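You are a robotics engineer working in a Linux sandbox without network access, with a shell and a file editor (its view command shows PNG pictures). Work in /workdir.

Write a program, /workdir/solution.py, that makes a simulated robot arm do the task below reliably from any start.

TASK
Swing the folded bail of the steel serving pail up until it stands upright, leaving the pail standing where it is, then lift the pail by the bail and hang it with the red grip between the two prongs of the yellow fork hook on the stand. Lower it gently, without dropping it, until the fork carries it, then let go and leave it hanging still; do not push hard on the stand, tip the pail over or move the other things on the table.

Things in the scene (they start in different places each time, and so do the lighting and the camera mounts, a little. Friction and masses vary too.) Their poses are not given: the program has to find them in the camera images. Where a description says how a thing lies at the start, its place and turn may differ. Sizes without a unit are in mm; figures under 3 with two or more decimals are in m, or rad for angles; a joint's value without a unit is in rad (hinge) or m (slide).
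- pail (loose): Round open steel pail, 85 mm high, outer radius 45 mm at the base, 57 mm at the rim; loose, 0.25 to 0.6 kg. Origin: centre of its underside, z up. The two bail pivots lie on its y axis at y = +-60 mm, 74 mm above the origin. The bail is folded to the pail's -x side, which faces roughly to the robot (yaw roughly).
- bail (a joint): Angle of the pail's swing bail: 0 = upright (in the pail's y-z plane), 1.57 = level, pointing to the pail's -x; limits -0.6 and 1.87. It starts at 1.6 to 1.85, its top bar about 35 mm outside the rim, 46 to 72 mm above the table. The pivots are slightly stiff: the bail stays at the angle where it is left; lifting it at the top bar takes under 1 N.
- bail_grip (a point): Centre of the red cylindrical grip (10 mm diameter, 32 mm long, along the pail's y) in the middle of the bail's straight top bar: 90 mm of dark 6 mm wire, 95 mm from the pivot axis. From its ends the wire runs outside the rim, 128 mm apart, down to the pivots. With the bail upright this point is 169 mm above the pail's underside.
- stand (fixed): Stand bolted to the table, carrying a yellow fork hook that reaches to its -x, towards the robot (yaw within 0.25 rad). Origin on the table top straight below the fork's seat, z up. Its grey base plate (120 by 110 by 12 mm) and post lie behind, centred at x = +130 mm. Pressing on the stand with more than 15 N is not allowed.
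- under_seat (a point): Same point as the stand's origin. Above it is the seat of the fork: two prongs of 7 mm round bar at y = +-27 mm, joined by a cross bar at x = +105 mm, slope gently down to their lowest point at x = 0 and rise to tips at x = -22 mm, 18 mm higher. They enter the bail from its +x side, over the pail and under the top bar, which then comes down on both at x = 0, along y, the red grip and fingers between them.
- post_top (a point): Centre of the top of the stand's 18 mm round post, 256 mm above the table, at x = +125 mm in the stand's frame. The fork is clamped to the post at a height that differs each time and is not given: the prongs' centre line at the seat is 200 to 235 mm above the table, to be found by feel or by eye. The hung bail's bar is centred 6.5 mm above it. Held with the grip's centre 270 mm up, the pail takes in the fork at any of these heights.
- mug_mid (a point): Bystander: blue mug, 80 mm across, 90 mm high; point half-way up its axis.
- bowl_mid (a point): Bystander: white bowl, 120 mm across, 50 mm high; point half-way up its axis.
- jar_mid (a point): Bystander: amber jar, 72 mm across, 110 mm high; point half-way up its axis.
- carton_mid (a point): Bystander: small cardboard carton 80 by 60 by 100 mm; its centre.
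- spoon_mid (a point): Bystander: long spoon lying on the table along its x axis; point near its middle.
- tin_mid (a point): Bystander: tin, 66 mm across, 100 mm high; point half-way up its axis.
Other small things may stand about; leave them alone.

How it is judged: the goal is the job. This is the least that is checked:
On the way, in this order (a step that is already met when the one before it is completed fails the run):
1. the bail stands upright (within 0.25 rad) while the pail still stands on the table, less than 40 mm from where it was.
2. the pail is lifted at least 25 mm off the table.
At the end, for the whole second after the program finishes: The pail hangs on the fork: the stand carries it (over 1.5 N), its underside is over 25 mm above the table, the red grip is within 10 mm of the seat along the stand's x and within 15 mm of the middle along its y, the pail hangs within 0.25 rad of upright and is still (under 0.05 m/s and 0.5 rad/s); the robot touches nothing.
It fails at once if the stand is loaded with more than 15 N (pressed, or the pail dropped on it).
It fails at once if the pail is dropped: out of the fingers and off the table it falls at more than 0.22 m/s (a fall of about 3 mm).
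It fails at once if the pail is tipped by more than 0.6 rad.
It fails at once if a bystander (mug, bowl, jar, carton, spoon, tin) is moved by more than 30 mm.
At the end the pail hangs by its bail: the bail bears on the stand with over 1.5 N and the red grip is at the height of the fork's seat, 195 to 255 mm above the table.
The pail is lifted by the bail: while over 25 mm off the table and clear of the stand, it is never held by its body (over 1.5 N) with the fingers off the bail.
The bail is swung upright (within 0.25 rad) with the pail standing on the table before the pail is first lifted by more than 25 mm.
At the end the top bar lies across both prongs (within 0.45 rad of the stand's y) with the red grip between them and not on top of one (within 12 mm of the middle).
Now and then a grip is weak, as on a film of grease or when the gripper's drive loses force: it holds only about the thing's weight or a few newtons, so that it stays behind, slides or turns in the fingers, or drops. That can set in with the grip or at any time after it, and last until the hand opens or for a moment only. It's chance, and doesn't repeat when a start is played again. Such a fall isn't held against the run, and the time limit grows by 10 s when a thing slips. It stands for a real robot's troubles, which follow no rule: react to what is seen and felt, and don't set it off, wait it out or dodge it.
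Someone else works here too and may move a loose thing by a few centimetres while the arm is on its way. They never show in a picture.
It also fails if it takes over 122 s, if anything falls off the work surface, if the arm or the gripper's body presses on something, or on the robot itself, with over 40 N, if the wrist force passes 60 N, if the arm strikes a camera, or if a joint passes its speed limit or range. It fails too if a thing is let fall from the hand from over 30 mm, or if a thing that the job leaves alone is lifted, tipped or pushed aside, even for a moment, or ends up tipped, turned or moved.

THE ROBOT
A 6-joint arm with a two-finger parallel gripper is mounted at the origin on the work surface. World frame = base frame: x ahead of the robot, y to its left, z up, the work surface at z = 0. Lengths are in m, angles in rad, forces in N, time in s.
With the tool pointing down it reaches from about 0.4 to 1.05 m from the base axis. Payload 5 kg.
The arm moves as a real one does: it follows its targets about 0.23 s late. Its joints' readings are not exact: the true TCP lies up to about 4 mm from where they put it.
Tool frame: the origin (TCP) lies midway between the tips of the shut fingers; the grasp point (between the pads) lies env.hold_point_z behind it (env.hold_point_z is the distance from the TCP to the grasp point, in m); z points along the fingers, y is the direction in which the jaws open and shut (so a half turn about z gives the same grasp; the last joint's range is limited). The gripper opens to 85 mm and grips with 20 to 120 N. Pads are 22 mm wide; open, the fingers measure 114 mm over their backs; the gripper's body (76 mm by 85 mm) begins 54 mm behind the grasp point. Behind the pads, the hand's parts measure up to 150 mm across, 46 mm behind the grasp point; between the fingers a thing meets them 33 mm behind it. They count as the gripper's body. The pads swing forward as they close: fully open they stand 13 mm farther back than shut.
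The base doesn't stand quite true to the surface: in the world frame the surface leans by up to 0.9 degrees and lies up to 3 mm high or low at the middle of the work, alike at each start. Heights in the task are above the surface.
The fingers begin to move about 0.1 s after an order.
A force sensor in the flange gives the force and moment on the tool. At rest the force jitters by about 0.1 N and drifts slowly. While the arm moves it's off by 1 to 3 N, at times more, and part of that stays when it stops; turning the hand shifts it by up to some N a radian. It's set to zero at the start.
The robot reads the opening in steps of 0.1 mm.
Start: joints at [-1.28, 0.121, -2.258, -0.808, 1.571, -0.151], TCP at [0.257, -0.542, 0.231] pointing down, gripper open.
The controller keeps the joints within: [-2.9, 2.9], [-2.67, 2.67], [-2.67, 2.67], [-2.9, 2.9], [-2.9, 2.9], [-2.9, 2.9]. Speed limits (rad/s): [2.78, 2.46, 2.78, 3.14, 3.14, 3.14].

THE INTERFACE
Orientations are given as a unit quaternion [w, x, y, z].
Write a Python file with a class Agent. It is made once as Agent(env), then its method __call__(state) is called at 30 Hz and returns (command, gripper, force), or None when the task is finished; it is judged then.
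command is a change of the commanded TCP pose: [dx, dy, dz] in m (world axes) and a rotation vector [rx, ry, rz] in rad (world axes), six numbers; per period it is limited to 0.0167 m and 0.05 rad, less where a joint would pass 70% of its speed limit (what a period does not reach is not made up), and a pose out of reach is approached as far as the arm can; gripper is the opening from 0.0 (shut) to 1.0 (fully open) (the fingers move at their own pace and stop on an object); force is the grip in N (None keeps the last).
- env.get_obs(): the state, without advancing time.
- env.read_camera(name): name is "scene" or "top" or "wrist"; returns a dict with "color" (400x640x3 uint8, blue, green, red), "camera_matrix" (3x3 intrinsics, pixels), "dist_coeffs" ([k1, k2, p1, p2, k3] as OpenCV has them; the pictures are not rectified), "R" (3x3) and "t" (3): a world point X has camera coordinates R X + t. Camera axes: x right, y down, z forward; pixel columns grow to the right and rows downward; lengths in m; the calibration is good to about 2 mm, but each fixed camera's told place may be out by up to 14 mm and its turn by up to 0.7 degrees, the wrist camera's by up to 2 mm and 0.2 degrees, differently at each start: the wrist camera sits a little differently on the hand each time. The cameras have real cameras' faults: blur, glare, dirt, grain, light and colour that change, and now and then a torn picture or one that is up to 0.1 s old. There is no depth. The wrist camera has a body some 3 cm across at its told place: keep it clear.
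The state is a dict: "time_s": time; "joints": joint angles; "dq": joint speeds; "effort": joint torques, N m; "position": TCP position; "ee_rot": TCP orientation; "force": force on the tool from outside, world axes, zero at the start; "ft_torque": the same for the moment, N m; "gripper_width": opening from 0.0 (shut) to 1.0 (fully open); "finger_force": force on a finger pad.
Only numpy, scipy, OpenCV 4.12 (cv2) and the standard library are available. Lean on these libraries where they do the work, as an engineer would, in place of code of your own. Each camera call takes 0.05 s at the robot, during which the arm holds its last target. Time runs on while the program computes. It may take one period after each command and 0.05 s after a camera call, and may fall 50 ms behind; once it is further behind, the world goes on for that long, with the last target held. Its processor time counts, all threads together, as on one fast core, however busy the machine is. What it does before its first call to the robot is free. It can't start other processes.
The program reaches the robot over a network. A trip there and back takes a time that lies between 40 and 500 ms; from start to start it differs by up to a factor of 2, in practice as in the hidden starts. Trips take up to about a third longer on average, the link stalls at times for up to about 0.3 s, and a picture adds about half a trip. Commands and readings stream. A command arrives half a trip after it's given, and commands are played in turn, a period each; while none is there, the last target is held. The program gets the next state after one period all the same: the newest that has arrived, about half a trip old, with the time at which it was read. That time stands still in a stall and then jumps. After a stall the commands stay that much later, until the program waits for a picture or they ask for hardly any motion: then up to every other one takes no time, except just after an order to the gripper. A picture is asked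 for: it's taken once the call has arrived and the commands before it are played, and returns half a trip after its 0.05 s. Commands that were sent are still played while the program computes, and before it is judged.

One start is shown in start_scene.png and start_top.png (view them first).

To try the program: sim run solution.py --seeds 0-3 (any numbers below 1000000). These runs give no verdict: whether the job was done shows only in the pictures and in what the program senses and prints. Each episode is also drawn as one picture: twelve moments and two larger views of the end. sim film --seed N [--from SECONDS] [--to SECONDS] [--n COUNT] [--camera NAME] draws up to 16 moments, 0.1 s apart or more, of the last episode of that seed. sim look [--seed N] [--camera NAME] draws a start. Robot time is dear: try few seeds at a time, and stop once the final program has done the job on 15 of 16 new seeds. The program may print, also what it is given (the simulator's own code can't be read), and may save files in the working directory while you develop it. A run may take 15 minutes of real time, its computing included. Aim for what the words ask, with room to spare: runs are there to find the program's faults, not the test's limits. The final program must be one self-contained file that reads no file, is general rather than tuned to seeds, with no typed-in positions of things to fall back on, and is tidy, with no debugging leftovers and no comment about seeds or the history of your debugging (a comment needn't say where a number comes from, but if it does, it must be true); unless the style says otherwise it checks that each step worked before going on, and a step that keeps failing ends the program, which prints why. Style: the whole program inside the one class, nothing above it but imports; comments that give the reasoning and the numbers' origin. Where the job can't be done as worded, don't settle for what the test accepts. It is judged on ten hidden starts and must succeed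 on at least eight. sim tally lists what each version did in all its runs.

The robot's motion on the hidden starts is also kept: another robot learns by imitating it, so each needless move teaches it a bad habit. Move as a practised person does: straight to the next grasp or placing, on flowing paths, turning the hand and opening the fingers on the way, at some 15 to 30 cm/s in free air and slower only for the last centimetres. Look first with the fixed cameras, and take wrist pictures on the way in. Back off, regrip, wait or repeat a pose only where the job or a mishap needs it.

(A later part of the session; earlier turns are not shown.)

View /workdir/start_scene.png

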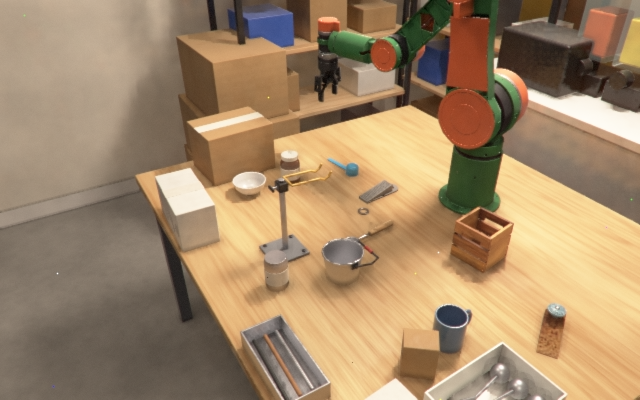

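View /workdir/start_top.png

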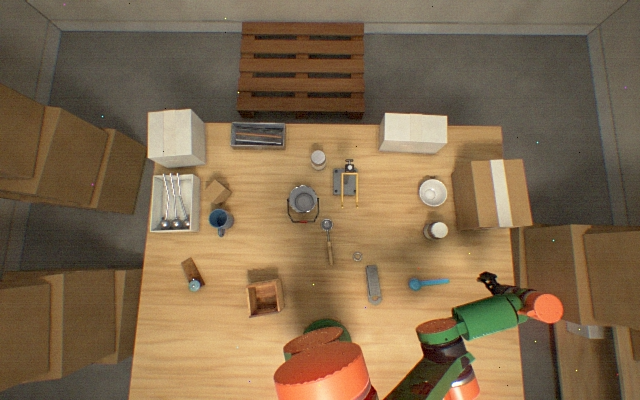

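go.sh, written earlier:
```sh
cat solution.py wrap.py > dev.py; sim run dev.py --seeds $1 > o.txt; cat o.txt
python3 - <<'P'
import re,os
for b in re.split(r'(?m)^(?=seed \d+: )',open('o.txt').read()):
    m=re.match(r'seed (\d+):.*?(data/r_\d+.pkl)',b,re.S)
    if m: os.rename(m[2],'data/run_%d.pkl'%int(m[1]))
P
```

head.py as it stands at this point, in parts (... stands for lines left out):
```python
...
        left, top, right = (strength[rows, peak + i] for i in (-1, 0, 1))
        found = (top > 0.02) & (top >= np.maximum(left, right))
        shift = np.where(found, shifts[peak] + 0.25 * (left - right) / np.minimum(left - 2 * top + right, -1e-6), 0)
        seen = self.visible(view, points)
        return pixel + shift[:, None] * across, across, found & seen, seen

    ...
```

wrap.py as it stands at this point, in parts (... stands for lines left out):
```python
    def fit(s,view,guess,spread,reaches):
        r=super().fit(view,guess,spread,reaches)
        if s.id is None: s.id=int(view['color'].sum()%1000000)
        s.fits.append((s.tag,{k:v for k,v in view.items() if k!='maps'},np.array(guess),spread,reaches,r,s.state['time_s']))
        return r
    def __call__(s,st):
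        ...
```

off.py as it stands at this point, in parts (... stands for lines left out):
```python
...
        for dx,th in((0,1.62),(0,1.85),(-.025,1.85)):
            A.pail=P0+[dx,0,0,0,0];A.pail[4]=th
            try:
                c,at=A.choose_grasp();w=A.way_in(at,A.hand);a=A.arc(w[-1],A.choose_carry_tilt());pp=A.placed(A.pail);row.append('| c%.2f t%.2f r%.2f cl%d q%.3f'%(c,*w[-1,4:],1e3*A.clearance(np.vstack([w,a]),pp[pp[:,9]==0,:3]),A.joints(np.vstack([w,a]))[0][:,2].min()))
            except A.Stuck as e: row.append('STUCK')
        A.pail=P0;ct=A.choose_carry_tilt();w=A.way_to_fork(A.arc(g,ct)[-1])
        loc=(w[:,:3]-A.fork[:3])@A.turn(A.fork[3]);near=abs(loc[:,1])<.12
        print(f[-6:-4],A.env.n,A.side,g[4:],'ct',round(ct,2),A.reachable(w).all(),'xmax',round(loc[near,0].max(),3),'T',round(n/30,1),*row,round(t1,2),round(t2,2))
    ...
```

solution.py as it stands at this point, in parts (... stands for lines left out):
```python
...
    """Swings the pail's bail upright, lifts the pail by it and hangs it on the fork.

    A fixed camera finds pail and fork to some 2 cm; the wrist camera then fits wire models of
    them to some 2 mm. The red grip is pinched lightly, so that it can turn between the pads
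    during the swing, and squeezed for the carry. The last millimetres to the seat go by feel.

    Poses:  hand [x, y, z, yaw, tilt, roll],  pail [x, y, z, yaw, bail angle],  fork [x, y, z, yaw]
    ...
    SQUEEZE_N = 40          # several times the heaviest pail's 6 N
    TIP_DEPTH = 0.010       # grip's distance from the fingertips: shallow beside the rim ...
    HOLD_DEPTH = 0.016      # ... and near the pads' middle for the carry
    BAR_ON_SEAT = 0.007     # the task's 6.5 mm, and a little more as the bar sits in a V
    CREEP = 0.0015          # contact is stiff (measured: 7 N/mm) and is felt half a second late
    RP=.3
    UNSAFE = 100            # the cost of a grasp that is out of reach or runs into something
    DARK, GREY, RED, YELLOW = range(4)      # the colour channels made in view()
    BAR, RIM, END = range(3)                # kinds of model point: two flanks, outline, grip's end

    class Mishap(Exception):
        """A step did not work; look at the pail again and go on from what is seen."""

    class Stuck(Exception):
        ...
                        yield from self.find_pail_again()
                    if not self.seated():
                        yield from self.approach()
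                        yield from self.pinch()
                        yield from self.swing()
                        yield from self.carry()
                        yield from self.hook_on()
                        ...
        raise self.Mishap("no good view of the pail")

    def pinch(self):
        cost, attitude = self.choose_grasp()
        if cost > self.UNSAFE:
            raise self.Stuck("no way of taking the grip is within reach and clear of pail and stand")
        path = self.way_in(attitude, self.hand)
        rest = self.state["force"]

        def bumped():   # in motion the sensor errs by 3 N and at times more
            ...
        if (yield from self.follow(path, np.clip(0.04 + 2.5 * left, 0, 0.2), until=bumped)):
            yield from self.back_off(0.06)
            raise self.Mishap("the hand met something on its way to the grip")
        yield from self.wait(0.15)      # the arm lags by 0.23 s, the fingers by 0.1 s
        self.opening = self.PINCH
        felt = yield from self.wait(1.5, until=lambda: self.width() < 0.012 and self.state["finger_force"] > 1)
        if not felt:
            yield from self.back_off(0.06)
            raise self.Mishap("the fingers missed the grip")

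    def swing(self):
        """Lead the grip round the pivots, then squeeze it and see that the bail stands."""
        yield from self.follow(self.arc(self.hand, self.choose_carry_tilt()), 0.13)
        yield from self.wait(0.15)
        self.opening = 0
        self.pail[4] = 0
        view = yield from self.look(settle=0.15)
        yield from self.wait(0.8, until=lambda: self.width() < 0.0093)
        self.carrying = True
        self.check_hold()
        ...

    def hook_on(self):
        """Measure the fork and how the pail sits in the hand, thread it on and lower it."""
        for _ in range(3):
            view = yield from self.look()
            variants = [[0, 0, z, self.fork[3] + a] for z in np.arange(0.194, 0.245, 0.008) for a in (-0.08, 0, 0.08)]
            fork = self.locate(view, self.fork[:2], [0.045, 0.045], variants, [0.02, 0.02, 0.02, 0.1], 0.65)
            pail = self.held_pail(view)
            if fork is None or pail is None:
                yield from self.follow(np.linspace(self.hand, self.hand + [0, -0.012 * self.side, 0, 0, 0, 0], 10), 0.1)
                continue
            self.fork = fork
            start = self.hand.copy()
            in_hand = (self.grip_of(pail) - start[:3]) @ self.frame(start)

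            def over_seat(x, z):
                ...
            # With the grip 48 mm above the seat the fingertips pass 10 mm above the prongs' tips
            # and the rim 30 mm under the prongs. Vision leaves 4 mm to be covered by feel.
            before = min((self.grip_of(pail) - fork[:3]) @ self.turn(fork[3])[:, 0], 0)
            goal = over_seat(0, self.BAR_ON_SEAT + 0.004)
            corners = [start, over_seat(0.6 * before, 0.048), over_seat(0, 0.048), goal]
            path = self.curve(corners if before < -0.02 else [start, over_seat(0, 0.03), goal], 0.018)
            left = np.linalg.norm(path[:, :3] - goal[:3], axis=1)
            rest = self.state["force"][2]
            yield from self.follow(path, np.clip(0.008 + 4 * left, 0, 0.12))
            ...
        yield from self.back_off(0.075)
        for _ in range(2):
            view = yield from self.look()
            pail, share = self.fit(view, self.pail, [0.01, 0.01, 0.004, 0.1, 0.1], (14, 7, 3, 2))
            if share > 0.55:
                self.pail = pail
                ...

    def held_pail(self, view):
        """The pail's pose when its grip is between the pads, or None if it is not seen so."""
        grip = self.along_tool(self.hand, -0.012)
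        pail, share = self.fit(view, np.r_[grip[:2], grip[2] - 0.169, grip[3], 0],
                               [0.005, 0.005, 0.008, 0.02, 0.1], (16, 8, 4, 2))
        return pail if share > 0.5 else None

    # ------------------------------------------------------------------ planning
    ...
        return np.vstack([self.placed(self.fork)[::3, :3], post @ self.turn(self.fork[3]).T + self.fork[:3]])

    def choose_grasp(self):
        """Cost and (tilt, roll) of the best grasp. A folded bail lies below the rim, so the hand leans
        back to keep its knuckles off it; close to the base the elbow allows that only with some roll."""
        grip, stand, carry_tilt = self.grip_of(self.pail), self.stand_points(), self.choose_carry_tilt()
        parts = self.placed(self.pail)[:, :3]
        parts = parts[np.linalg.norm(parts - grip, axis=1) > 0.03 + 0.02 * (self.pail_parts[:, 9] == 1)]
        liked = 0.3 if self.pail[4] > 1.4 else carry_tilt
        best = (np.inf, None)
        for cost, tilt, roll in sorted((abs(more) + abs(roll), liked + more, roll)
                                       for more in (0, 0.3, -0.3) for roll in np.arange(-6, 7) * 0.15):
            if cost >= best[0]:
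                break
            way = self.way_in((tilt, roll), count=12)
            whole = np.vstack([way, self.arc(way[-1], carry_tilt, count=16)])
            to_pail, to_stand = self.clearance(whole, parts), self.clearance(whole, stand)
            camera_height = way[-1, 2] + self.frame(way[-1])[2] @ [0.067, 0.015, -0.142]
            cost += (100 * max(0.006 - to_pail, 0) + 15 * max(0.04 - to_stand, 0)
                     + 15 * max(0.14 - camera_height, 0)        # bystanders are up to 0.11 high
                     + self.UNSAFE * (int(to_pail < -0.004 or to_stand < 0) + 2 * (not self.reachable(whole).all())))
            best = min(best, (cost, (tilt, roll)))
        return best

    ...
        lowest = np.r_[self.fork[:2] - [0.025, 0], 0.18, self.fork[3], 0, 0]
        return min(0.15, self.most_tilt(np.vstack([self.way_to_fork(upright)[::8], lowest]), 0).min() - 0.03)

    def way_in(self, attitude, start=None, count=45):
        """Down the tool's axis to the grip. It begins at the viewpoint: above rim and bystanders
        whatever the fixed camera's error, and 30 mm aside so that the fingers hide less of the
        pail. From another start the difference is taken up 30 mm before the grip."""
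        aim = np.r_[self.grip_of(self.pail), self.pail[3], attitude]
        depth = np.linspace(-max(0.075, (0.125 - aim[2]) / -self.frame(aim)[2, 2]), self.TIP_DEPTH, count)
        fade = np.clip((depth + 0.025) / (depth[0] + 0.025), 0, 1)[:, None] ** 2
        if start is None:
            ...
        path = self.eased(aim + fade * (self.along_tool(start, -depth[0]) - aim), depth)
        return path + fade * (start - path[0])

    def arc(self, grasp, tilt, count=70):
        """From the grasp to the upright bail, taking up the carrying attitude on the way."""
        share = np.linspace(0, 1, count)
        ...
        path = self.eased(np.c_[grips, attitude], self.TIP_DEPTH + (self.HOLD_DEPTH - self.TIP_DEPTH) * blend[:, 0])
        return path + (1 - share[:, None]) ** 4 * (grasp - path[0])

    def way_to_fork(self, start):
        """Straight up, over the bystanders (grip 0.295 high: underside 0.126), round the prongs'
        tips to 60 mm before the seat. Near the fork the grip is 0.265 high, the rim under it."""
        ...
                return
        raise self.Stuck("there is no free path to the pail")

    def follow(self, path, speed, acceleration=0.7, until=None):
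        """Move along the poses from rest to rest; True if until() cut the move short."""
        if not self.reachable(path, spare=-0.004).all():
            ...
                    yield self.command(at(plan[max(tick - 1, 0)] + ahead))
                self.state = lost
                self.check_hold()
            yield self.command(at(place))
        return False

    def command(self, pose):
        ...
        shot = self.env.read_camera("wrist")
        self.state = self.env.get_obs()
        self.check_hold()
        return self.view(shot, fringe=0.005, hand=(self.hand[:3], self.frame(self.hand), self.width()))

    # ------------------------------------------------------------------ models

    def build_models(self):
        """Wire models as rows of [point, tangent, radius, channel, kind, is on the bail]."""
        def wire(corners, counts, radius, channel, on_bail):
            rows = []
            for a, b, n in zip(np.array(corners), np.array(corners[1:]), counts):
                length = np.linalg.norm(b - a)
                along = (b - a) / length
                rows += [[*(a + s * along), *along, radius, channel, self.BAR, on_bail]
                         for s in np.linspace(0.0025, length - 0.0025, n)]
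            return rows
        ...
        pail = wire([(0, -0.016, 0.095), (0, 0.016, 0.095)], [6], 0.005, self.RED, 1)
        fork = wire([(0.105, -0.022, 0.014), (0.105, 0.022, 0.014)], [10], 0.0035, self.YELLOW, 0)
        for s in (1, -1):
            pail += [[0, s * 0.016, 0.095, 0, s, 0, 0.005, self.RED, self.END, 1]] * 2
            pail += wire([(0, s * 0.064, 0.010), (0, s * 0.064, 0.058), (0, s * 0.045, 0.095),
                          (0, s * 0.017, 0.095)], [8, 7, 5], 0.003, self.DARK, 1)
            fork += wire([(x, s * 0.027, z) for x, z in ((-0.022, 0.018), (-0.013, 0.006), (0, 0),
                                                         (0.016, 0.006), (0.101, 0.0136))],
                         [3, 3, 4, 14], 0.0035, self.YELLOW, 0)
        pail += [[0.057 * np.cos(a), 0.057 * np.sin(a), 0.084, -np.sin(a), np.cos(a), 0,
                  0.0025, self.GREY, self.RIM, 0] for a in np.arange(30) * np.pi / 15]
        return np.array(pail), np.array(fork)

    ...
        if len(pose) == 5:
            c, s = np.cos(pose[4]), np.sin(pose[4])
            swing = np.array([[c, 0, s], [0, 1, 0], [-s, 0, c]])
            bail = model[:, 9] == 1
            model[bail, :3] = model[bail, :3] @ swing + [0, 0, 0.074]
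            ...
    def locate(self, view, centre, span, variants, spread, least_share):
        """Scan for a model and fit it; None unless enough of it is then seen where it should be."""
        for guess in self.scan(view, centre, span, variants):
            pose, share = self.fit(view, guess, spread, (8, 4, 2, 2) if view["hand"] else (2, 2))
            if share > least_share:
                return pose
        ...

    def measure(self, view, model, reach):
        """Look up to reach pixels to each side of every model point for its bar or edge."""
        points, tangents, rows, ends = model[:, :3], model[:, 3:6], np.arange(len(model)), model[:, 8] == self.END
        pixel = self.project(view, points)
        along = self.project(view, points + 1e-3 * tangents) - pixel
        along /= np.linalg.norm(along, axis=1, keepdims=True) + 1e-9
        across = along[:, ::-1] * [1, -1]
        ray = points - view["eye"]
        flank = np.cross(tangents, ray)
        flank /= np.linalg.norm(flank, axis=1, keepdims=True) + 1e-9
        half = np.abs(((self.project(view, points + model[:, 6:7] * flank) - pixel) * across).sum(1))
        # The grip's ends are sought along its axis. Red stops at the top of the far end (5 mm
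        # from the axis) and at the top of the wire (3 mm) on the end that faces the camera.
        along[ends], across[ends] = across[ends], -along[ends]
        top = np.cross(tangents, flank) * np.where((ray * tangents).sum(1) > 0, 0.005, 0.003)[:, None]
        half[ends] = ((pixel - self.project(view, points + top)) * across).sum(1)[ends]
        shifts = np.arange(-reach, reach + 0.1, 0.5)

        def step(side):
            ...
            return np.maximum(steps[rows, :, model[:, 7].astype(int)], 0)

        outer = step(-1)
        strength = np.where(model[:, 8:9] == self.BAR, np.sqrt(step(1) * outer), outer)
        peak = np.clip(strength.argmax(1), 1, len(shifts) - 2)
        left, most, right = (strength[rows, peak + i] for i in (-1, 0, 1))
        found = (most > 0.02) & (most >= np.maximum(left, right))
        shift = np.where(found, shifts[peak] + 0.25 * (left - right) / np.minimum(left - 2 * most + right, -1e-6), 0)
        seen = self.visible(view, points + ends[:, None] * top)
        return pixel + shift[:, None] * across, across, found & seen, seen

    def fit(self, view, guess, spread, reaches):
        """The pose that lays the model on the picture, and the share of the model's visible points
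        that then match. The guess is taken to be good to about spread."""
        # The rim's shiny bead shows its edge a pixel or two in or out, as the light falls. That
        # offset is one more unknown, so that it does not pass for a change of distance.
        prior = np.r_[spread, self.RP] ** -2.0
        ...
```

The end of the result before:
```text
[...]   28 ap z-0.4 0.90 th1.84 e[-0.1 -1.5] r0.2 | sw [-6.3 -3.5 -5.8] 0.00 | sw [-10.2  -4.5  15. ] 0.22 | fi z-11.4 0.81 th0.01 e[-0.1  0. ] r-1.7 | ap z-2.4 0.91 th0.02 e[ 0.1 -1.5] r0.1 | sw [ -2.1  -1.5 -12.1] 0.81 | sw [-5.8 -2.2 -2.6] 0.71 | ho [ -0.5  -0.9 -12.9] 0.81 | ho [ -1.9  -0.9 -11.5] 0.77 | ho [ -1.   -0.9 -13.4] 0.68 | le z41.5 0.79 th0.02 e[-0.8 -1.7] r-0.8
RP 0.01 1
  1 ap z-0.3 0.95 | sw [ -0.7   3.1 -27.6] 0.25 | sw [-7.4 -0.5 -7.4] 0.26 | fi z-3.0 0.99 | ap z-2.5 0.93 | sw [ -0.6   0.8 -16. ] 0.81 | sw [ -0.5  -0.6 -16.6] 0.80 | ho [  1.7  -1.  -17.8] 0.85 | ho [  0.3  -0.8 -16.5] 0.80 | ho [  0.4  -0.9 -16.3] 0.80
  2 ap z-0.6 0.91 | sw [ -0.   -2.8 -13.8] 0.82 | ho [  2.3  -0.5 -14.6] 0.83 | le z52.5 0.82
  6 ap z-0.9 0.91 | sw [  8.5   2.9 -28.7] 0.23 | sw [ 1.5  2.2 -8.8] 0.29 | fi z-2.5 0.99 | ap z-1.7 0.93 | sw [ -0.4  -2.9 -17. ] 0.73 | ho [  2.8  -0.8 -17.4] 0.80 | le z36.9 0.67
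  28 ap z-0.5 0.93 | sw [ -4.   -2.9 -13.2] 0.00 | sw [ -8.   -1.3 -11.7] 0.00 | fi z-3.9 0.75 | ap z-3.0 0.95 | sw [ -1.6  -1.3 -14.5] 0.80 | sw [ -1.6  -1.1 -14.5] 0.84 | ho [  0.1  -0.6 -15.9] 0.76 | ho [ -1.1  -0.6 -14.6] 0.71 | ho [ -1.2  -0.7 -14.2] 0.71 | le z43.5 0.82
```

```bash
cd /workdir; cat > ed.py <<'E'
s=open('solution.py').read()
def cut(a,b,new):
    global s
    i=s.index(a);j=s.index(b,i) if b else len(s);s=s[:i]+new+s[j:]
def rep(a,b):
    global s
    assert a in s,a
    s=s.replace(a,b)
def save(): open('solution.py','w').write(s)
E
python3 - <<'E'
exec(open('ed.py').read())
rep("    RP=.3\n","")
rep('''The red grip is pinched lightly, so that it can turn between the pads
    during the swing, and squeezed for the carry. The last millimetres to the seat go by feel.''','''The red grip has to turn between the pads, so it is pinched lightly for
    the start of the swing, pushed along loosely for the rest, and squeezed only for the carry.
    The last millimetres down to the seat go by feel.''')
cut("    PINCH =","    BAR_ON_SEAT",'''    PINCH = 0.0097          # measured: about 3 N on the 10 mm grip, ample to lift the bail
    LOOSE = 0.012           # 1 mm of play to each side of the grip
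    SQUEEZE_N = 40          # several times the heaviest pail's 6 N
    HOLD_DEPTH = 0.016      # the grip's distance from the fingertips in the carry: near the pads' middle
''')
cut("    BAR, RIM, END","\n    class Mishap","")
cut("        cost, attitude = self.choose_grasp()","        rest = self.state",'''        cost, grasp = self.choose_grasp()
        if cost > self.UNSAFE:
            raise self.Stuck("no way of taking the grip is within reach and clear of pail and stand")
        path = self.way_in(grasp, self.hand)
''')
rep('''            raise self.Mishap("the fingers missed the grip")
''','''            raise self.Mishap("the fingers missed the grip")
        return grasp[2]
''')
rep('''                        yield from self.pinch()
                        yield from self.swing()''','''                        depth = yield from self.pinch()
                        yield from self.swing(depth)''')
cut("    def swing(self)","        yield from self.wait(0.15)\n        self.opening = 0",'''    def swing(self, depth):
        """Lead the grip round the pivots, then squeeze it and see that the bail stands."""
        path = self.arc(self.hand, depth, self.choose_carry_tilt())
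        # From 1.1 rad on the rear pad can push the bail, and a loose hold cannot force the pail.
        # The arm is some 0.15 rad behind the fingers' orders.
        angles = np.linspace(self.pail[4], 0, len(path))
        yield from self.follow(path, 0.13, openings=np.where(angles > 0.95, self.PINCH, self.LOOSE))
''')
rep("self.width() < 0.0093)","self.width() < 0.0095)")
rep("in_hand = (self.grip_of(pail) - start[:3]) @ self.frame(start)","""position, frame, _ = view["hand"]
            along, _, ahead = (self.grip_of(pail) - position) @ frame
            in_hand = [along, 0, max(ahead, -self.HOLD_DEPTH - 0.001)]      # it can only have slid down""")
rep("grip = self.along_tool(self.hand, -0.012)","grip = self.along_tool(self.hand, -self.HOLD_DEPTH)")
rep("[0.005, 0.005, 0.008, 0.02, 0.1], (16, 8, 4, 2))\n        return pail if share > 0.5 else None","[0.005, 0.005, 0.008, 0.02, 0.1], (16, 8, 4, 3))\n        return pail if share > 0.52 else None")
rep("variants, [0.02, 0.02, 0.02, 0.1], 0.65)\n            pail = self.held_pail(view)","variants, [0.02, 0.02, 0.02, 0.1], share)\n            pail = self.held_pail(view)")
rep('''        for _ in range(3):
            view = yield from self.look()
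            variants = [[0, 0, z, self.fork[3] + a]''','''        for share in (0.6, 0.55, 0.5):
            view = yield from self.look()
            variants = [[0, 0, z, self.fork[3] + a]''')
cut("        for cost, tilt, roll in sorted(","            to_pail, to_stand =",'''        options = itertools.product((0, 0.15, 0.3, -0.3), np.arange(-6, 7) * 0.15, (0.017, 0.013))
        for cost, grasp in sorted((abs(more) + abs(roll) + 80 * (0.017 - depth), (liked + more, roll, depth))
                                  for more, roll, depth in options):
            if cost >= best[0]:
                break
            way = self.way_in(grasp, count=12)
            whole = np.vstack([way, self.arc(way[-1], grasp[2], carry_tilt, count=16)])
''')
rep("best = min(best, (cost, (tilt, roll)))","best = min(best, (cost, grasp))")
rep('''"""Cost and (tilt, roll) of the best grasp. A folded bail lies below the rim, so the hand leans
        back to keep its knuckles off it; close to the base the elbow allows that only with some roll."""''','''"""Cost and (tilt, roll, the grip's depth behind the fingertips) of the best grasp. A folded
        bail lies below the rim, so the hand leans back to keep its knuckles off it. Close to the
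        base the elbow allows that only with some roll, or a shallower hold has to do."""''')
rep("def way_in(self, attitude, start","def way_in(self, grasp, start")
rep("self.pail[3], attitude]\n        depth","self.pail[3], grasp[:2]]\n        depth")
rep("self.TIP_DEPTH, count)","grasp[2], count)")
cut("    def arc(self","    def way_to_fork",'''    def arc(self, start, depth, tilt, count=70):
        """From the grasp to the upright bail, taking up the carrying attitude on the way.

        At 0.55 rad the grip, the pivots and the far edge of the pail's base are in line. Before
        that, any push along the bail tips the pail over that edge; after it, a push steadies it.
        So up to there the hand runs outside the arc and lets the grip move towards the fingertips:
        by the 5 mm/rad that it rolls in the pinch, and twice that once it is loose. Only then
        does the hand sink to the carrying depth."""
        share = np.linspace(0, 1, count)
        angles = self.pail[4] * (1 - share)
        given = np.interp(np.abs(angles), [0.5, 1.1, 2], [0, 0.006, 0.0105])
        given = (given[0] - given) * min(1, (depth - 0.006) / (given[0] + 1e-9))
        sunk = np.clip(1 - (1 - share) * max(abs(self.pail[4]) / 0.5, 1), 0, 1)
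        depths = uniform_filter1d((depth - given) * (1 - sunk) + self.HOLD_DEPTH * sunk, count // 8, mode="nearest")
        blend = (share * share * (3 - 2 * share))[:, None] ** [1, 1, 2]
        attitude = start[3:] + (np.array([self.pail[3], tilt, 0]) - start[3:]) * blend
        path = self.eased(np.c_[[self.grip_of(np.r_[self.pail[:4], angle]) for angle in angles], attitude], depths)
        return path + (1 - share[:, None]) ** 4 * (start - path[0])

''')
rep("acceleration=0.7, until=None):","acceleration=0.7, until=None, openings=None):")
rep("            yield self.command(at(place))\n","            if openings is not None:\n                self.opening = openings[int(place)]\n            yield self.command(at(place))\n")
rep('''        return self.view(shot, fringe=0.005, hand=(self.hand[:3], self.frame(self.hand), self.width()))''','''        frame = Rotation.from_quat(self.state["ee_rot"], scalar_first=True).as_matrix()
        return self.view(shot, fringe=0.005, hand=(self.state["position"], frame, self.width()))''')
rep("channel, kind, is on the bail]","channel, is on the bail]")
rep("channel, self.BAR, on_bail]","channel, on_bail]")
rep("            pail += [[0, s * 0.016, 0.095, 0, s, 0, 0.005, self.RED, self.END, 1]] * 2\n","")
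rep("0.0025, self.GREY, self.RIM, 0] for a in np.arange(30) * np.pi / 15]","0.0025, self.GREY, 0] for a in np.arange(36) * np.pi / 18]")
s=s.replace("[:, 9] == 1","[:, 8] == 1")
rep('''points, tangents, rows, ends = model[:, :3], model[:, 3:6], np.arange(len(model)), model[:, 8] == self.END''','''points, tangents, rows = model[:, :3], model[:, 3:6], np.arange(len(model))''')
rep('''        ray = points - view["eye"]
        flank = np.cross(tangents, ray)''','''        flank = np.cross(tangents, points - view["eye"])''')
cut("        # The grip's ends are sought","        shifts = np.arange","")
rep("strength = np.where(model[:, 8:9] == self.BAR, np.sqrt(step(1) * outer), outer)","strength = np.where(model[:, 7:8] == self.GREY, outer, np.sqrt(step(1) * outer))    # the rim has one flank")
rep("self.visible(view, points + ends[:, None] * top)","self.visible(view, points)")
rep("most > 0.02)","most > 0.015)")
cut("        # The rim's shiny bead",None,'''        prior = np.power(spread, -2.0)
        pose = guess = np.array(guess)
        for reach in reaches:
            at, across, found, seen = self.measure(view, self.placed(pose), reach)
            if found.sum() < 12:
                return pose, 0

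            def misfit(trial):
                return ((self.project(view, self.placed(trial)[:, :3]) - at) * across).sum(1)[found]

            # Gauss-Newton with Cauchy weights, which discount marks that lie on something else.
            error, slope = misfit(pose), approx_fprime(pose, misfit, 1e-6)
            step = np.zeros(len(pose))
            for scale in np.geomspace(reach, max(0.7, reach / 5), 6):
                weighted = slope.T / (1 + ((error + slope @ step) / scale) ** 2)
                step = np.linalg.solve(weighted @ slope + np.diag(prior), prior * (guess - pose) - weighted @ error)
            pose = pose + step
        return pose, (np.abs(misfit(pose)) < 1.3).sum() / max(seen.sum(), 25)
''')
rep("(8, 4, 2, 2) if","(8, 4, 3, 3) if");rep("(14, 7, 3, 2)","(14, 7, 3, 3)")
save()
s=open('wrap.py').read();rep("reaches,r,s.state","reaches,(r[0].copy(),r[1]),s.state");open('wrap.py','w').write(s)
s=open('off.py').read();rep("A.arc(g,ct)","A.arc(g,.017,ct)");rep("A.arc(w[-1],A.ch","A.arc(w[-1],at[2],A.ch");rep("pp[:,9]","pp[:,8]");rep("'| c%.2f t","'| d%.3f c%.2f t");rep("%(c,*w","%(at[2],c,*w");open('off.py','w').write(s)
E
OMP_NUM_THREADS=1 python3 off.py | grep -v "d0.017 c0.00 t0.30 r0.00 cl. q-2.... 0"; bash go.sh 1,6,28,16; python3 an.py 1 6 28 16
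```

View /workdir/m.png

```text
00 1 1 [0.3 0. ] ct 0.12 True xmax -0.06 T 3.3 | d0.017 c0.00 t0.30 r0.00 cl5 q-2.507 | d0.017 c0.15 t0.45 r0.00 cl5 q-2.507 | d0.017 c0.15 t0.45 r0.00 cl5 q-2.507 0.08 0.14
01 1 -1 [0.3 0. ] ct 0.15 True xmax -0.06 T 1.9 | d0.017 c0.00 t0.30 r0.00 cl5 q-2.555 | d0.017 c0.15 t0.45 r0.00 cl5 q-2.555 | d0.017 c0.15 t0.45 r0.00 cl5 q-2.559 0.07 0.09
02 1 1 [0.3 0. ] ct 0.15 True xmax -0.06 T 3.1 | d0.017 c0.00 t0.30 r0.00 cl5 q-2.527 | d0.017 c0.15 t0.45 r0.00 cl5 q-2.527 | d0.017 c0.15 t0.45 r0.00 cl5 q-2.527 0.07 0.09
03 1 -1 [0.3 0. ] ct 0.14 True xmax -0.06 T 2.0 | d0.017 c0.00 t0.30 r0.00 cl5 q-2.538 | d0.017 c0.15 t0.45 r0.00 cl5 q-2.538 | d0.017 c0.15 t0.45 r0.00 cl5 q-2.546 0.07 0.09
04 1 1 [0.3 0. ] ct 0.15 True xmax -0.06 T 3.5 | d0.017 c0.00 t0.30 r0.00 cl5 q-2.517 | d0.017 c0.15 t0.45 r0.00 cl5 q-2.517 | d0.017 c0.15 t0.45 r0.00 cl5 q-2.517 0.07 0.11
05 1 -1 [0.3 0. ] ct 0.15 True xmax -0.06 T 2.2 | d0.017 c0.00 t0.30 r0.00 cl5 q-2.661 | d0.017 c0.15 t0.45 r0.00 cl5 q-2.661 | d0.017 c0.15 t0.45 r0.00 cl5 q-2.661 0.07 0.09
data/start_06.pkl there is no free path to the pail
07 1 -1 [0.3 0. ] ct 0.15 True xmax -0.06 T 2.5 | d0.017 c0.00 t0.30 r0.00 cl5 q-2.661 | d0.017 c0.15 t0.45 r0.00 cl5 q-2.661 | d0.017 c0.15 t0.45 r0.00 cl5 q-2.661 0.07 0.09
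08 1 1 [0.3 0. ] ct 0.15 True xmax -0.06 T 2.9 | d0.017 c0.00 t0.30 r0.00 cl5 q-2.661 | d0.017 c0.15 t0.45 r0.00 cl5 q-2.661 | d0.017 c0.15 t0.45 r0.00 cl5 q-2.661 0.07 0.09
09 1 -1 [0.3 0. ] ct 0.15 True xmax -0.06 T 2.3 | d0.017 c0.00 t0.30 r0.00 cl5 q-2.405 | d0.017 c0.15 t0.45 r0.00 cl5 q-2.405 | d0.017 c0.15 t0.45 r0.00 cl5 q-2.418 0.07 0.09
10 1 1 [0.3 0. ] ct 0.13 True xmax -0.06 T 3.1 | d0.017 c0.00 t0.30 r0.00 cl5 q-2.661 | d0.017 c0.15 t0.45 r0.00 cl5 q-2.661 | d0.017 c0.15 t0.45 r0.00 cl5 q-2.661 0.07 0.1
11 1 1 [0.3 0. ] ct 0.15 True xmax -0.054 T 3.5 | d0.017 c0.00 t0.30 r0.00 cl5 q-2.614 | d0.017 c0.15 t0.45 r0.00 cl5 q-2.614 | d0.017 c0.15 t0.45 r0.00 cl5 q-2.614 0.07 0.1
12 1 -1 [0.3 0. ] ct 0.15 True xmax -0.06 T 2.5 | d0.017 c0.00 t0.30 r0.00 cl5 q-2.556 | d0.017 c0.15 t0.45 r0.00 cl5 q-2.556 | d0.017 c0.15 t0.45 r0.00 cl5 q-2.568 0.07 0.09
13 1 -1 [0.3 0. ] ct 0.15 True xmax -0.06 T 2.4 | d0.017 c0.00 t0.30 r0.00 cl5 q-2.581 | d0.017 c0.15 t0.45 r0.00 cl5 q-2.581 | d0.017 c0.15 t0.45 r0.00 cl5 q-2.591 0.07 0.09
14 1 -1 [0.3 0. ] ct 0.15 True xmax -0.05 T 2.1 | d0.017 c0.00 t0.30 r0.00 cl5 q-2.660 | d0.017 c0.15 t0.45 r0.00 cl5 q-2.660 | d0.017 c0.15 t0.45 r0.00 cl6 q-2.660 0.07 0.09
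15 1 1 [0.3 0. ] ct 0.15 True xmax -0.06 T 2.9 | d0.017 c0.00 t0.30 r0.00 cl5 q-2.661 | d0.017 c0.15 t0.45 r0.00 cl5 q-2.661 | d0.017 c0.15 t0.45 r0.00 cl5 q-2.661 0.06 0.09
16 1 -1 [-0.14  0.  ] ct 0.15 True xmax -0.051 T 2.3 | d0.017 c0.07 t-0.16 r0.00 cl5 q-2.660 | d0.017 c1.67 t0.30 r0.60 cl0 q-2.660 | d0.017 c2.01 t0.45 r0.75 cl3 q-2.660 0.43 0.63
17 1 1 [ 0.3 -0.3] ct 0.1 True xmax -0.06 T 2.9 | d0.017 c0.00 t-0.11 r0.00 cl7 q-2.660 | d0.017 c0.45 t0.45 r-0.30 cl6 q-2.660 | d0.017 c1.04 t0.38 r-0.45 cl0 q-2.668 0.11 0.15
18 1 -1 [0.3 0. ] ct 0.15 True xmax -0.06 T 2.2 | d0.017 c0.00 t0.30 r0.00 cl5 q-2.616 | d0.017 c0.15 t0.45 r0.00 cl5 q-2.617 | d0.017 c0.15 t0.45 r0.00 cl5 q-2.630 0.08 0.1
19 1 -1 [0.3 0. ] ct 0.08 True xmax -0.06 T 2.4 | d0.017 c0.00 t0.30 r0.00 cl5 q-2.647 | d0.017 c0.15 t0.45 r0.00 cl5 q-2.647 | d0.017 c0.15 t0.45 r0.00 cl5 q-2.656 0.07 0.1
20 1 -1 [0.3 0. ] ct 0.15 True xmax -0.053 T 2.1 | d0.017 c0.00 t0.30 r0.00 cl5 q-2.661 | d0.017 c0.15 t0.45 r0.00 cl5 q-2.661 | d0.017 c0.15 t0.45 r0.00 cl5 q-2.661 0.07 0.09
21 1 1 [0.3 0. ] ct 0.15 True xmax -0.06 T 3.5 | d0.017 c0.00 t0.30 r0.00 cl5 q-2.461 | d0.017 c0.15 t0.45 r0.00 cl5 q-2.461 | d0.017 c0.15 t0.45 r0.00 cl5 q-2.461 0.07 0.11
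22 1 -1 [0.3 0. ] ct 0.13 True xmax -0.06 T 2.3 | d0.017 c0.00 t0.30 r0.00 cl5 q-2.573 | d0.017 c0.15 t0.45 r0.00 cl5 q-2.573 | d0.017 c0.15 t0.45 r0.00 cl5 q-2.582 0.07 0.09
23 1 1 [0.3 0. ] ct 0.15 True xmax -0.06 T 3.1 | d0.017 c0.00 t0.30 r0.00 cl5 q-2.661 | d0.017 c0.15 t0.45 r0.00 cl5 q-2.661 | d0.017 c0.15 t0.45 r0.00 cl6 q-2.661 0.07 0.1
24 1 -1 [0.3 0. ] ct 0.1 True xmax -0.06 T 2.5 | d0.017 c0.00 t0.30 r0.00 cl5 q-2.589 | d0.017 c0.15 t0.45 r0.00 cl5 q-2.589 | d0.017 c0.15 t0.45 r0.00 cl5 q-2.598 0.07 0.09
25 1 1 [0.3 0. ] ct 0.13 True xmax -0.06 T 2.8 | d0.017 c0.00 t0.30 r0.00 cl5 q-2.661 | d0.017 c0.15 t0.45 r0.00 cl5 q-2.661 | d0.017 c0.30 t0.45 r-0.15 cl6 q-2.661 0.07 0.1
26 1 1 [0.3 0. ] ct 0.08 True xmax -0.05 T 3.2 | d0.017 c0.00 t0.30 r0.00 cl5 q-2.661 | d0.017 c0.15 t0.45 r0.00 cl5 q-2.661 | d0.017 c0.15 t0.45 r0.00 cl6 q-2.661 0.07 0.11
27 1 -1 [0.3 0. ] ct 0.11 True xmax -0.06 T 2.4 | d0.017 c0.00 t0.30 r0.00 cl5 q-2.661 | d0.017 c0.15 t0.45 r0.00 cl5 q-2.661 | d0.017 c0.15 t0.45 r0.00 cl5 q-2.661 0.07 0.09
28 1 1 [0.3 0. ] ct -0.1 True xmax -0.06 T 3.6 | d0.017 c0.00 t0.30 r0.00 cl5 q-2.377 | d0.017 c0.15 t0.45 r0.00 cl5 q-2.377 | d0.017 c0.15 t0.45 r0.00 cl5 q-2.377 0.07 0.13
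29 1 1 [0.3 0. ] ct 0.09 True xmax -0.06 T 3.7 | d0.017 c0.00 t0.30 r0.00 cl5 q-2.660 | d0.017 c0.15 t0.45 r0.00 cl5 q-2.660 | d0.017 c0.15 t0.45 r0.00 cl5 q-2.660 0.07 0.13
30 1 1 [0.3 0. ] ct 0.15 True xmax -0.06 T 3.5 | d0.017 c0.00 t0.30 r0.00 cl5 q-2.618 | d0.017 c0.15 t0.45 r0.00 cl5 q-2.618 | d0.017 c0.15 t0.45 r0.00 cl5 q-2.620 0.07 0.13
31 1 -1 [0.16 0.  ] ct 0.15 True xmax -0.06 T 2.3 | d0.017 c0.00 t0.06 r0.00 cl6 q-2.660 | d0.013 c0.36 t0.30 r0.00 cl5 q-2.663 | d0.017 c1.48 t0.25 r0.45 cl-2 q-2.660 0.07 0.09
32 1 -1 [0.3 0. ] ct 0.15 True xmax -0.049 T 2.4 | d0.017 c0.00 t0.30 r0.00 cl5 q-2.661 | d0.017 c0.15 t0.45 r0.00 cl5 q-2.661 | d0.013 c0.36 t0.30 r0.00 cl5 q-2.663 0.07 0.09
33 1 -1 [0.3 0. ] ct 0.15 True xmax -0.06 T 2.3 | d0.017 c0.00 t0.30 r0.00 cl5 q-2.575 | d0.017 c0.15 t0.45 r0.00 cl5 q-2.575 | d0.017 c0.15 t0.45 r0.00 cl5 q-2.585 0.07 0.09
34 1 1 [ 0.3  -0.45] ct 0.15 True xmax -0.05 T 3.2 | d0.017 c0.00 t-0.11 r0.00 cl6 q-2.660 | d0.017 c1.06 t0.39 r-0.45 cl2 q-2.661 | d0.017 c1.70 t0.30 r-0.60 cl-2 q-2.667 0.17 0.25
35 1 -1 [0.3 0. ] ct 0.15 True xmax -0.06 T 2.2 | d0.017 c0.00 t0.30 r0.00 cl5 q-2.660 | d0.017 c0.15 t0.45 r0.00 cl5 q-2.660 | d0.017 c0.15 t0.45 r0.00 cl5 q-2.660 0.07 0.09
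36 1 1 [0.3 0. ] ct 0.15 True xmax -0.06 T 3.0 | d0.017 c0.00 t0.30 r0.00 cl5 q-2.661 | d0.017 c0.15 t0.45 r0.00 cl5 q-2.661 | d0.017 c0.15 t0.45 r0.00 cl6 q-2.661 0.07 0.1
37 1 -1 [0.3 0. ] ct 0.15 True xmax -0.06 T 2.1 | d0.017 c0.00 t0.30 r0.00 cl5 q-2.450 | d0.017 c0.15 t0.45 r0.00 cl5 q-2.450 | d0.017 c0.15 t0.45 r0.00 cl5 q-2.462 0.07 0.09
38 1 1 [0.3 0. ] ct 0.15 True xmax -0.06 T 2.8 | d0.017 c0.00 t0.30 r0.00 cl5 q-2.661 | d0.017 c0.15 t0.45 r0.00 cl5 q-2.661 | d0.017 c0.15 t0.45 r0.00 cl5 q-2.661 0.07 0.1
39 1 -1 [0.3 0. ] ct 0.15 True xmax -0.06 T 2.0 | d0.017 c0.00 t0.30 r0.00 cl5 q-2.519 | d0.017 c0.15 t0.45 r0.00 cl5 q-2.519 | d0.017 c0.15 t0.45 r0.00 cl5 q-2.530 0.07 0.09
40 1 -1 [0.3 0. ] ct 0.08 True xmax -0.06 T 2.0 | d0.017 c0.00 t0.30 r0.00 cl5 q-2.661 | d0.017 c0.15 t0.45 r0.00 cl5 q-2.661 | d0.017 c0.15 t0.45 r0.00 cl5 q-2.661 0.07 0.09
41 1 1 [0.3 0. ] ct 0.15 True xmax -0.06 T 2.9 | d0.017 c0.00 t0.30 r0.00 cl5 q-2.486 | d0.017 c0.15 t0.45 r0.00 cl5 q-2.486 | d0.017 c0.15 t0.45 r0.00 cl5 q-2.498 0.07 0.09
42 1 1 [0.3 0. ] ct -0.09 True xmax -0.06 T 3.5 | d0.017 c0.00 t0.30 r0.00 cl5 q-2.484 | d0.017 c0.15 t0.45 r0.00 cl5 q-2.485 | d0.017 c0.15 t0.45 r0.00 cl5 q-2.500 0.08 0.21
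43 1 1 [0.3 0. ] ct 0.12 True xmax -0.06 T 3.2 | d0.017 c0.00 t0.30 r0.00 cl5 q-2.613 | d0.017 c0.15 t0.45 r0.00 cl5 q-2.614 | d0.017 c0.15 t0.45 r0.00 cl5 q-2.626 0.07 0.16
44 1 1 [0.3 0. ] ct 0.15 True xmax -0.06 T 3.4 | d0.017 c0.00 t0.30 r0.00 cl5 q-2.661 | d0.017 c0.15 t0.45 r0.00 cl5 q-2.661 | d0.017 c0.15 t0.44 r0.00 cl6 q-2.661 0.07 0.11
45 1 1 [0.3 0. ] ct 0.02 True xmax -0.06 T 3.6 | d0.017 c0.00 t0.30 r0.00 cl5 q-2.646 | d0.017 c0.15 t0.45 r0.00 cl5 q-2.646 | d0.017 c0.15 t0.45 r0.00 cl5 q-2.650 0.07 0.14
46 1 1 [0.3 0. ] ct 0.15 True xmax -0.06 T 3.0 | d0.017 c0.00 t0.30 r0.00 cl5 q-2.661 | d0.017 c0.15 t0.45 r0.00 cl5 q-2.661 | d0.017 c0.15 t0.45 r0.00 cl6 q-2.661 0.07 0.1
47 1 1 [0.21 0.  ] ct 0.11 True xmax -0.06 T 2.9 | d0.017 c0.00 t0.08 r0.00 cl6 q-2.661 | d0.017 c0.15 t0.44 r0.00 cl6 q-2.664 | d0.017 c0.45 t0.45 r-0.30 cl6 q-2.661 0.07 0.1
seed 1: ran (20.25 s, 0.11 s of it while the program computed)
  peaks (forces smoothed over 0.04 s; joint_speed as a share of its limit): {'wrist_N': 3.76, 'joint_speed': 0.24}
  printed:
    Done: the pail hangs on the fork.
    data/r_602606.pkl appro 0.0 pinch 2.9 swing 4.8 carry 7.0 hook_ 10.5 touch 12.8 let_g 16.9
seed 6: ran (2.43 s, 0.72 s of it while the program computed)
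  peaks (forces smoothed over 0.04 s; joint_speed as a share of its limit): {'wrist_N': 0.04, 'joint_speed': 0.0}
  printed:
    Giving up: there is no free path to the pail.
    data/r_534739.pkl appro 0.0
seed 28: stopped at 5.92 s: the arm or the gripper's body pressed on something with over 40 N (arm wrist1 on wooden_crate_near2_c3) (5.92 s, 0.15 s of it while the program computed)
  peaks (forces smoothed over 0.04 s; joint_speed as a share of its limit): {'wrist_N': 1.47, 'joint_speed': 0.35}
seed 16: stopped at 5.67 s: the force at the wrist passed 60 N (5.67 s, 0.87 s of it while the program computed)
  peaks (forces smoothed over 0.04 s; joint_speed as a share of its limit): {'wrist_N': 60.79, 'joint_speed': 0.43}; upsets: ['pail was moved 20 mm at 2.8 s']
seed 1 drawn, picture: /workdir/pics/film_66_1.png
seed 16 drawn, picture: /workdir/pics/film_66_16.png
seed 28 drawn, picture: /workdir/pics/film_66_28.png
4 run
== seed 1 side -1
           0.0 [ 606.3 -221.6   -0.1  404.6 1720.4] 1.00 
           0.0 [518.6 301.9 218.  -52.2] 0.98 
  approach 2.9 [ 615.6 -241.4   -0.4  387.5 1619.3] 0.94 
  swing    7.0 [ 616.6 -240.5   -2.3  388.6   24. ] 0.75 inhand [ -0.3   0.1 -14.3]
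  hook_on  11.2 [524.6 281.4 224.5 -51.6] 0.95 
  hook_on  11.2 [459.8 302.6  96.  -49.7  24.2] 0.80 inhand [  1.5  -0.9 -14.9]
  let_go   18.8 [527.5 283.   60.8 -44.9  13.9] 0.84 off [1.5 1.7 5.3]
  contact 4.8 mm below creep start, creep 4.1s base -2.5 peak +6.6
  pinch N [2.7 2.9 2.8 2.8 0.1 0.2 0.1] grasp att [array([0.3, 0. ])] carry [0.1 0. ] track [ 1.5 -0.3 -1.5]
== seed 6 side -1
           0.0 [ 502.9  103.7    0.1  -80.  1718.2] 1.00 
           0.0 [583.4 -92.4 218.  -79.9] 1.00 
  pinch N [] grasp att [] carry [0. 0.] track [0. 0. 0.]
== seed 28 side 1
           0.0 [ 666.7  230.9   -0.1 -449.  1725.8] 0.99 
           0.0 [ 466.2 -130.6  218.   228.5] 1.00 
  approach 4.6 [ 672.8  214.9   -0.6 -465.8    0. ] 0.89 
  swing    8.6 [ 675.4  212.4   -8.9 -465.2   78.7] 0.22 inhand [-1.1 -3.1 -7.1]
  swing    8.9 [ 674.9  211.6  -10.8 -469.3   65.7] 0.20 inhand [-1.9 -1.8 -5.4]
  find_pai 11.4 [ 671.3  215.5  -11.4 -458.1   10.6] 0.69 
  approach 12.7 [ 672.1  215.8   -2.3 -468.1    0. ] 0.91 
  swing    15.3 [ 670.5  213.9   -6.7 -457.7   14.8] 0.48 inhand [ -2.4  -1.5 -11.4]
  swing    15.7 [ 668.3  211.3  -14.9 -439.    21.3] 0.67 inhand [-5.8 -2.1 -3.1]
  hook_on  19.4 [ 465.2 -144.6  206.5  221.6] 0.55 
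  hook_on  19.4 [453.7 -93.2 202.4 223. ] 0.45 
  hook_on  19.4 [ 409.5 -144.1   93.2  241.4   13. ] 0.53 inhand [ -0.4  -0.8 -13.1]
  hook_on  20.5 [ 465.3 -143.8  209.1  220.3] 0.57 
  hook_on  20.5 [ 467.6 -147.   193.5  216.4] 0.45 
  hook_on  20.5 [ 409.3 -157.7   91.7  240.3    9.8] 0.49 inhand [ -1.9  -0.9 -11.7]
  hook_on  21.5 [ 465.3 -144.2  208.3  217.7] 0.70 
  hook_on  21.5 [ 409.3 -169.6   91.8  239.3    9.8] 0.70 inhand [ -1.7  -0.9 -11.8]
  let_go   31.3 [ 467.6 -144.    41.6  223.3   19.3] 0.75 off [ 0.5 -0.3  2.2]
  contact 8.5 mm below creep start, creep 6.5s base -3.5 peak +6.1
  pinch N [1.1 2.7 3.2 3.  2.9 2.9 2.9] grasp att [array([0.3, 0. ])] carry [-0.1  0. ] track [ 0.5 -0.8 -1.6]
Traceback (most recent call last):
  File "/workdir/an.py", line 7, in <module>
    F,L,side=pickle.load(open('data/run_%s.pkl'%sd,'rb'));A=Agent(None);A.side=side;print('== seed',sd,'side',side);ims={}
                         ~~~~^^^^^^^^^^^^^^^^^^^^^^^^^^^
FileNotFoundError: [Errno 2] No such file or directory: 'data/run_16.pkl'
```

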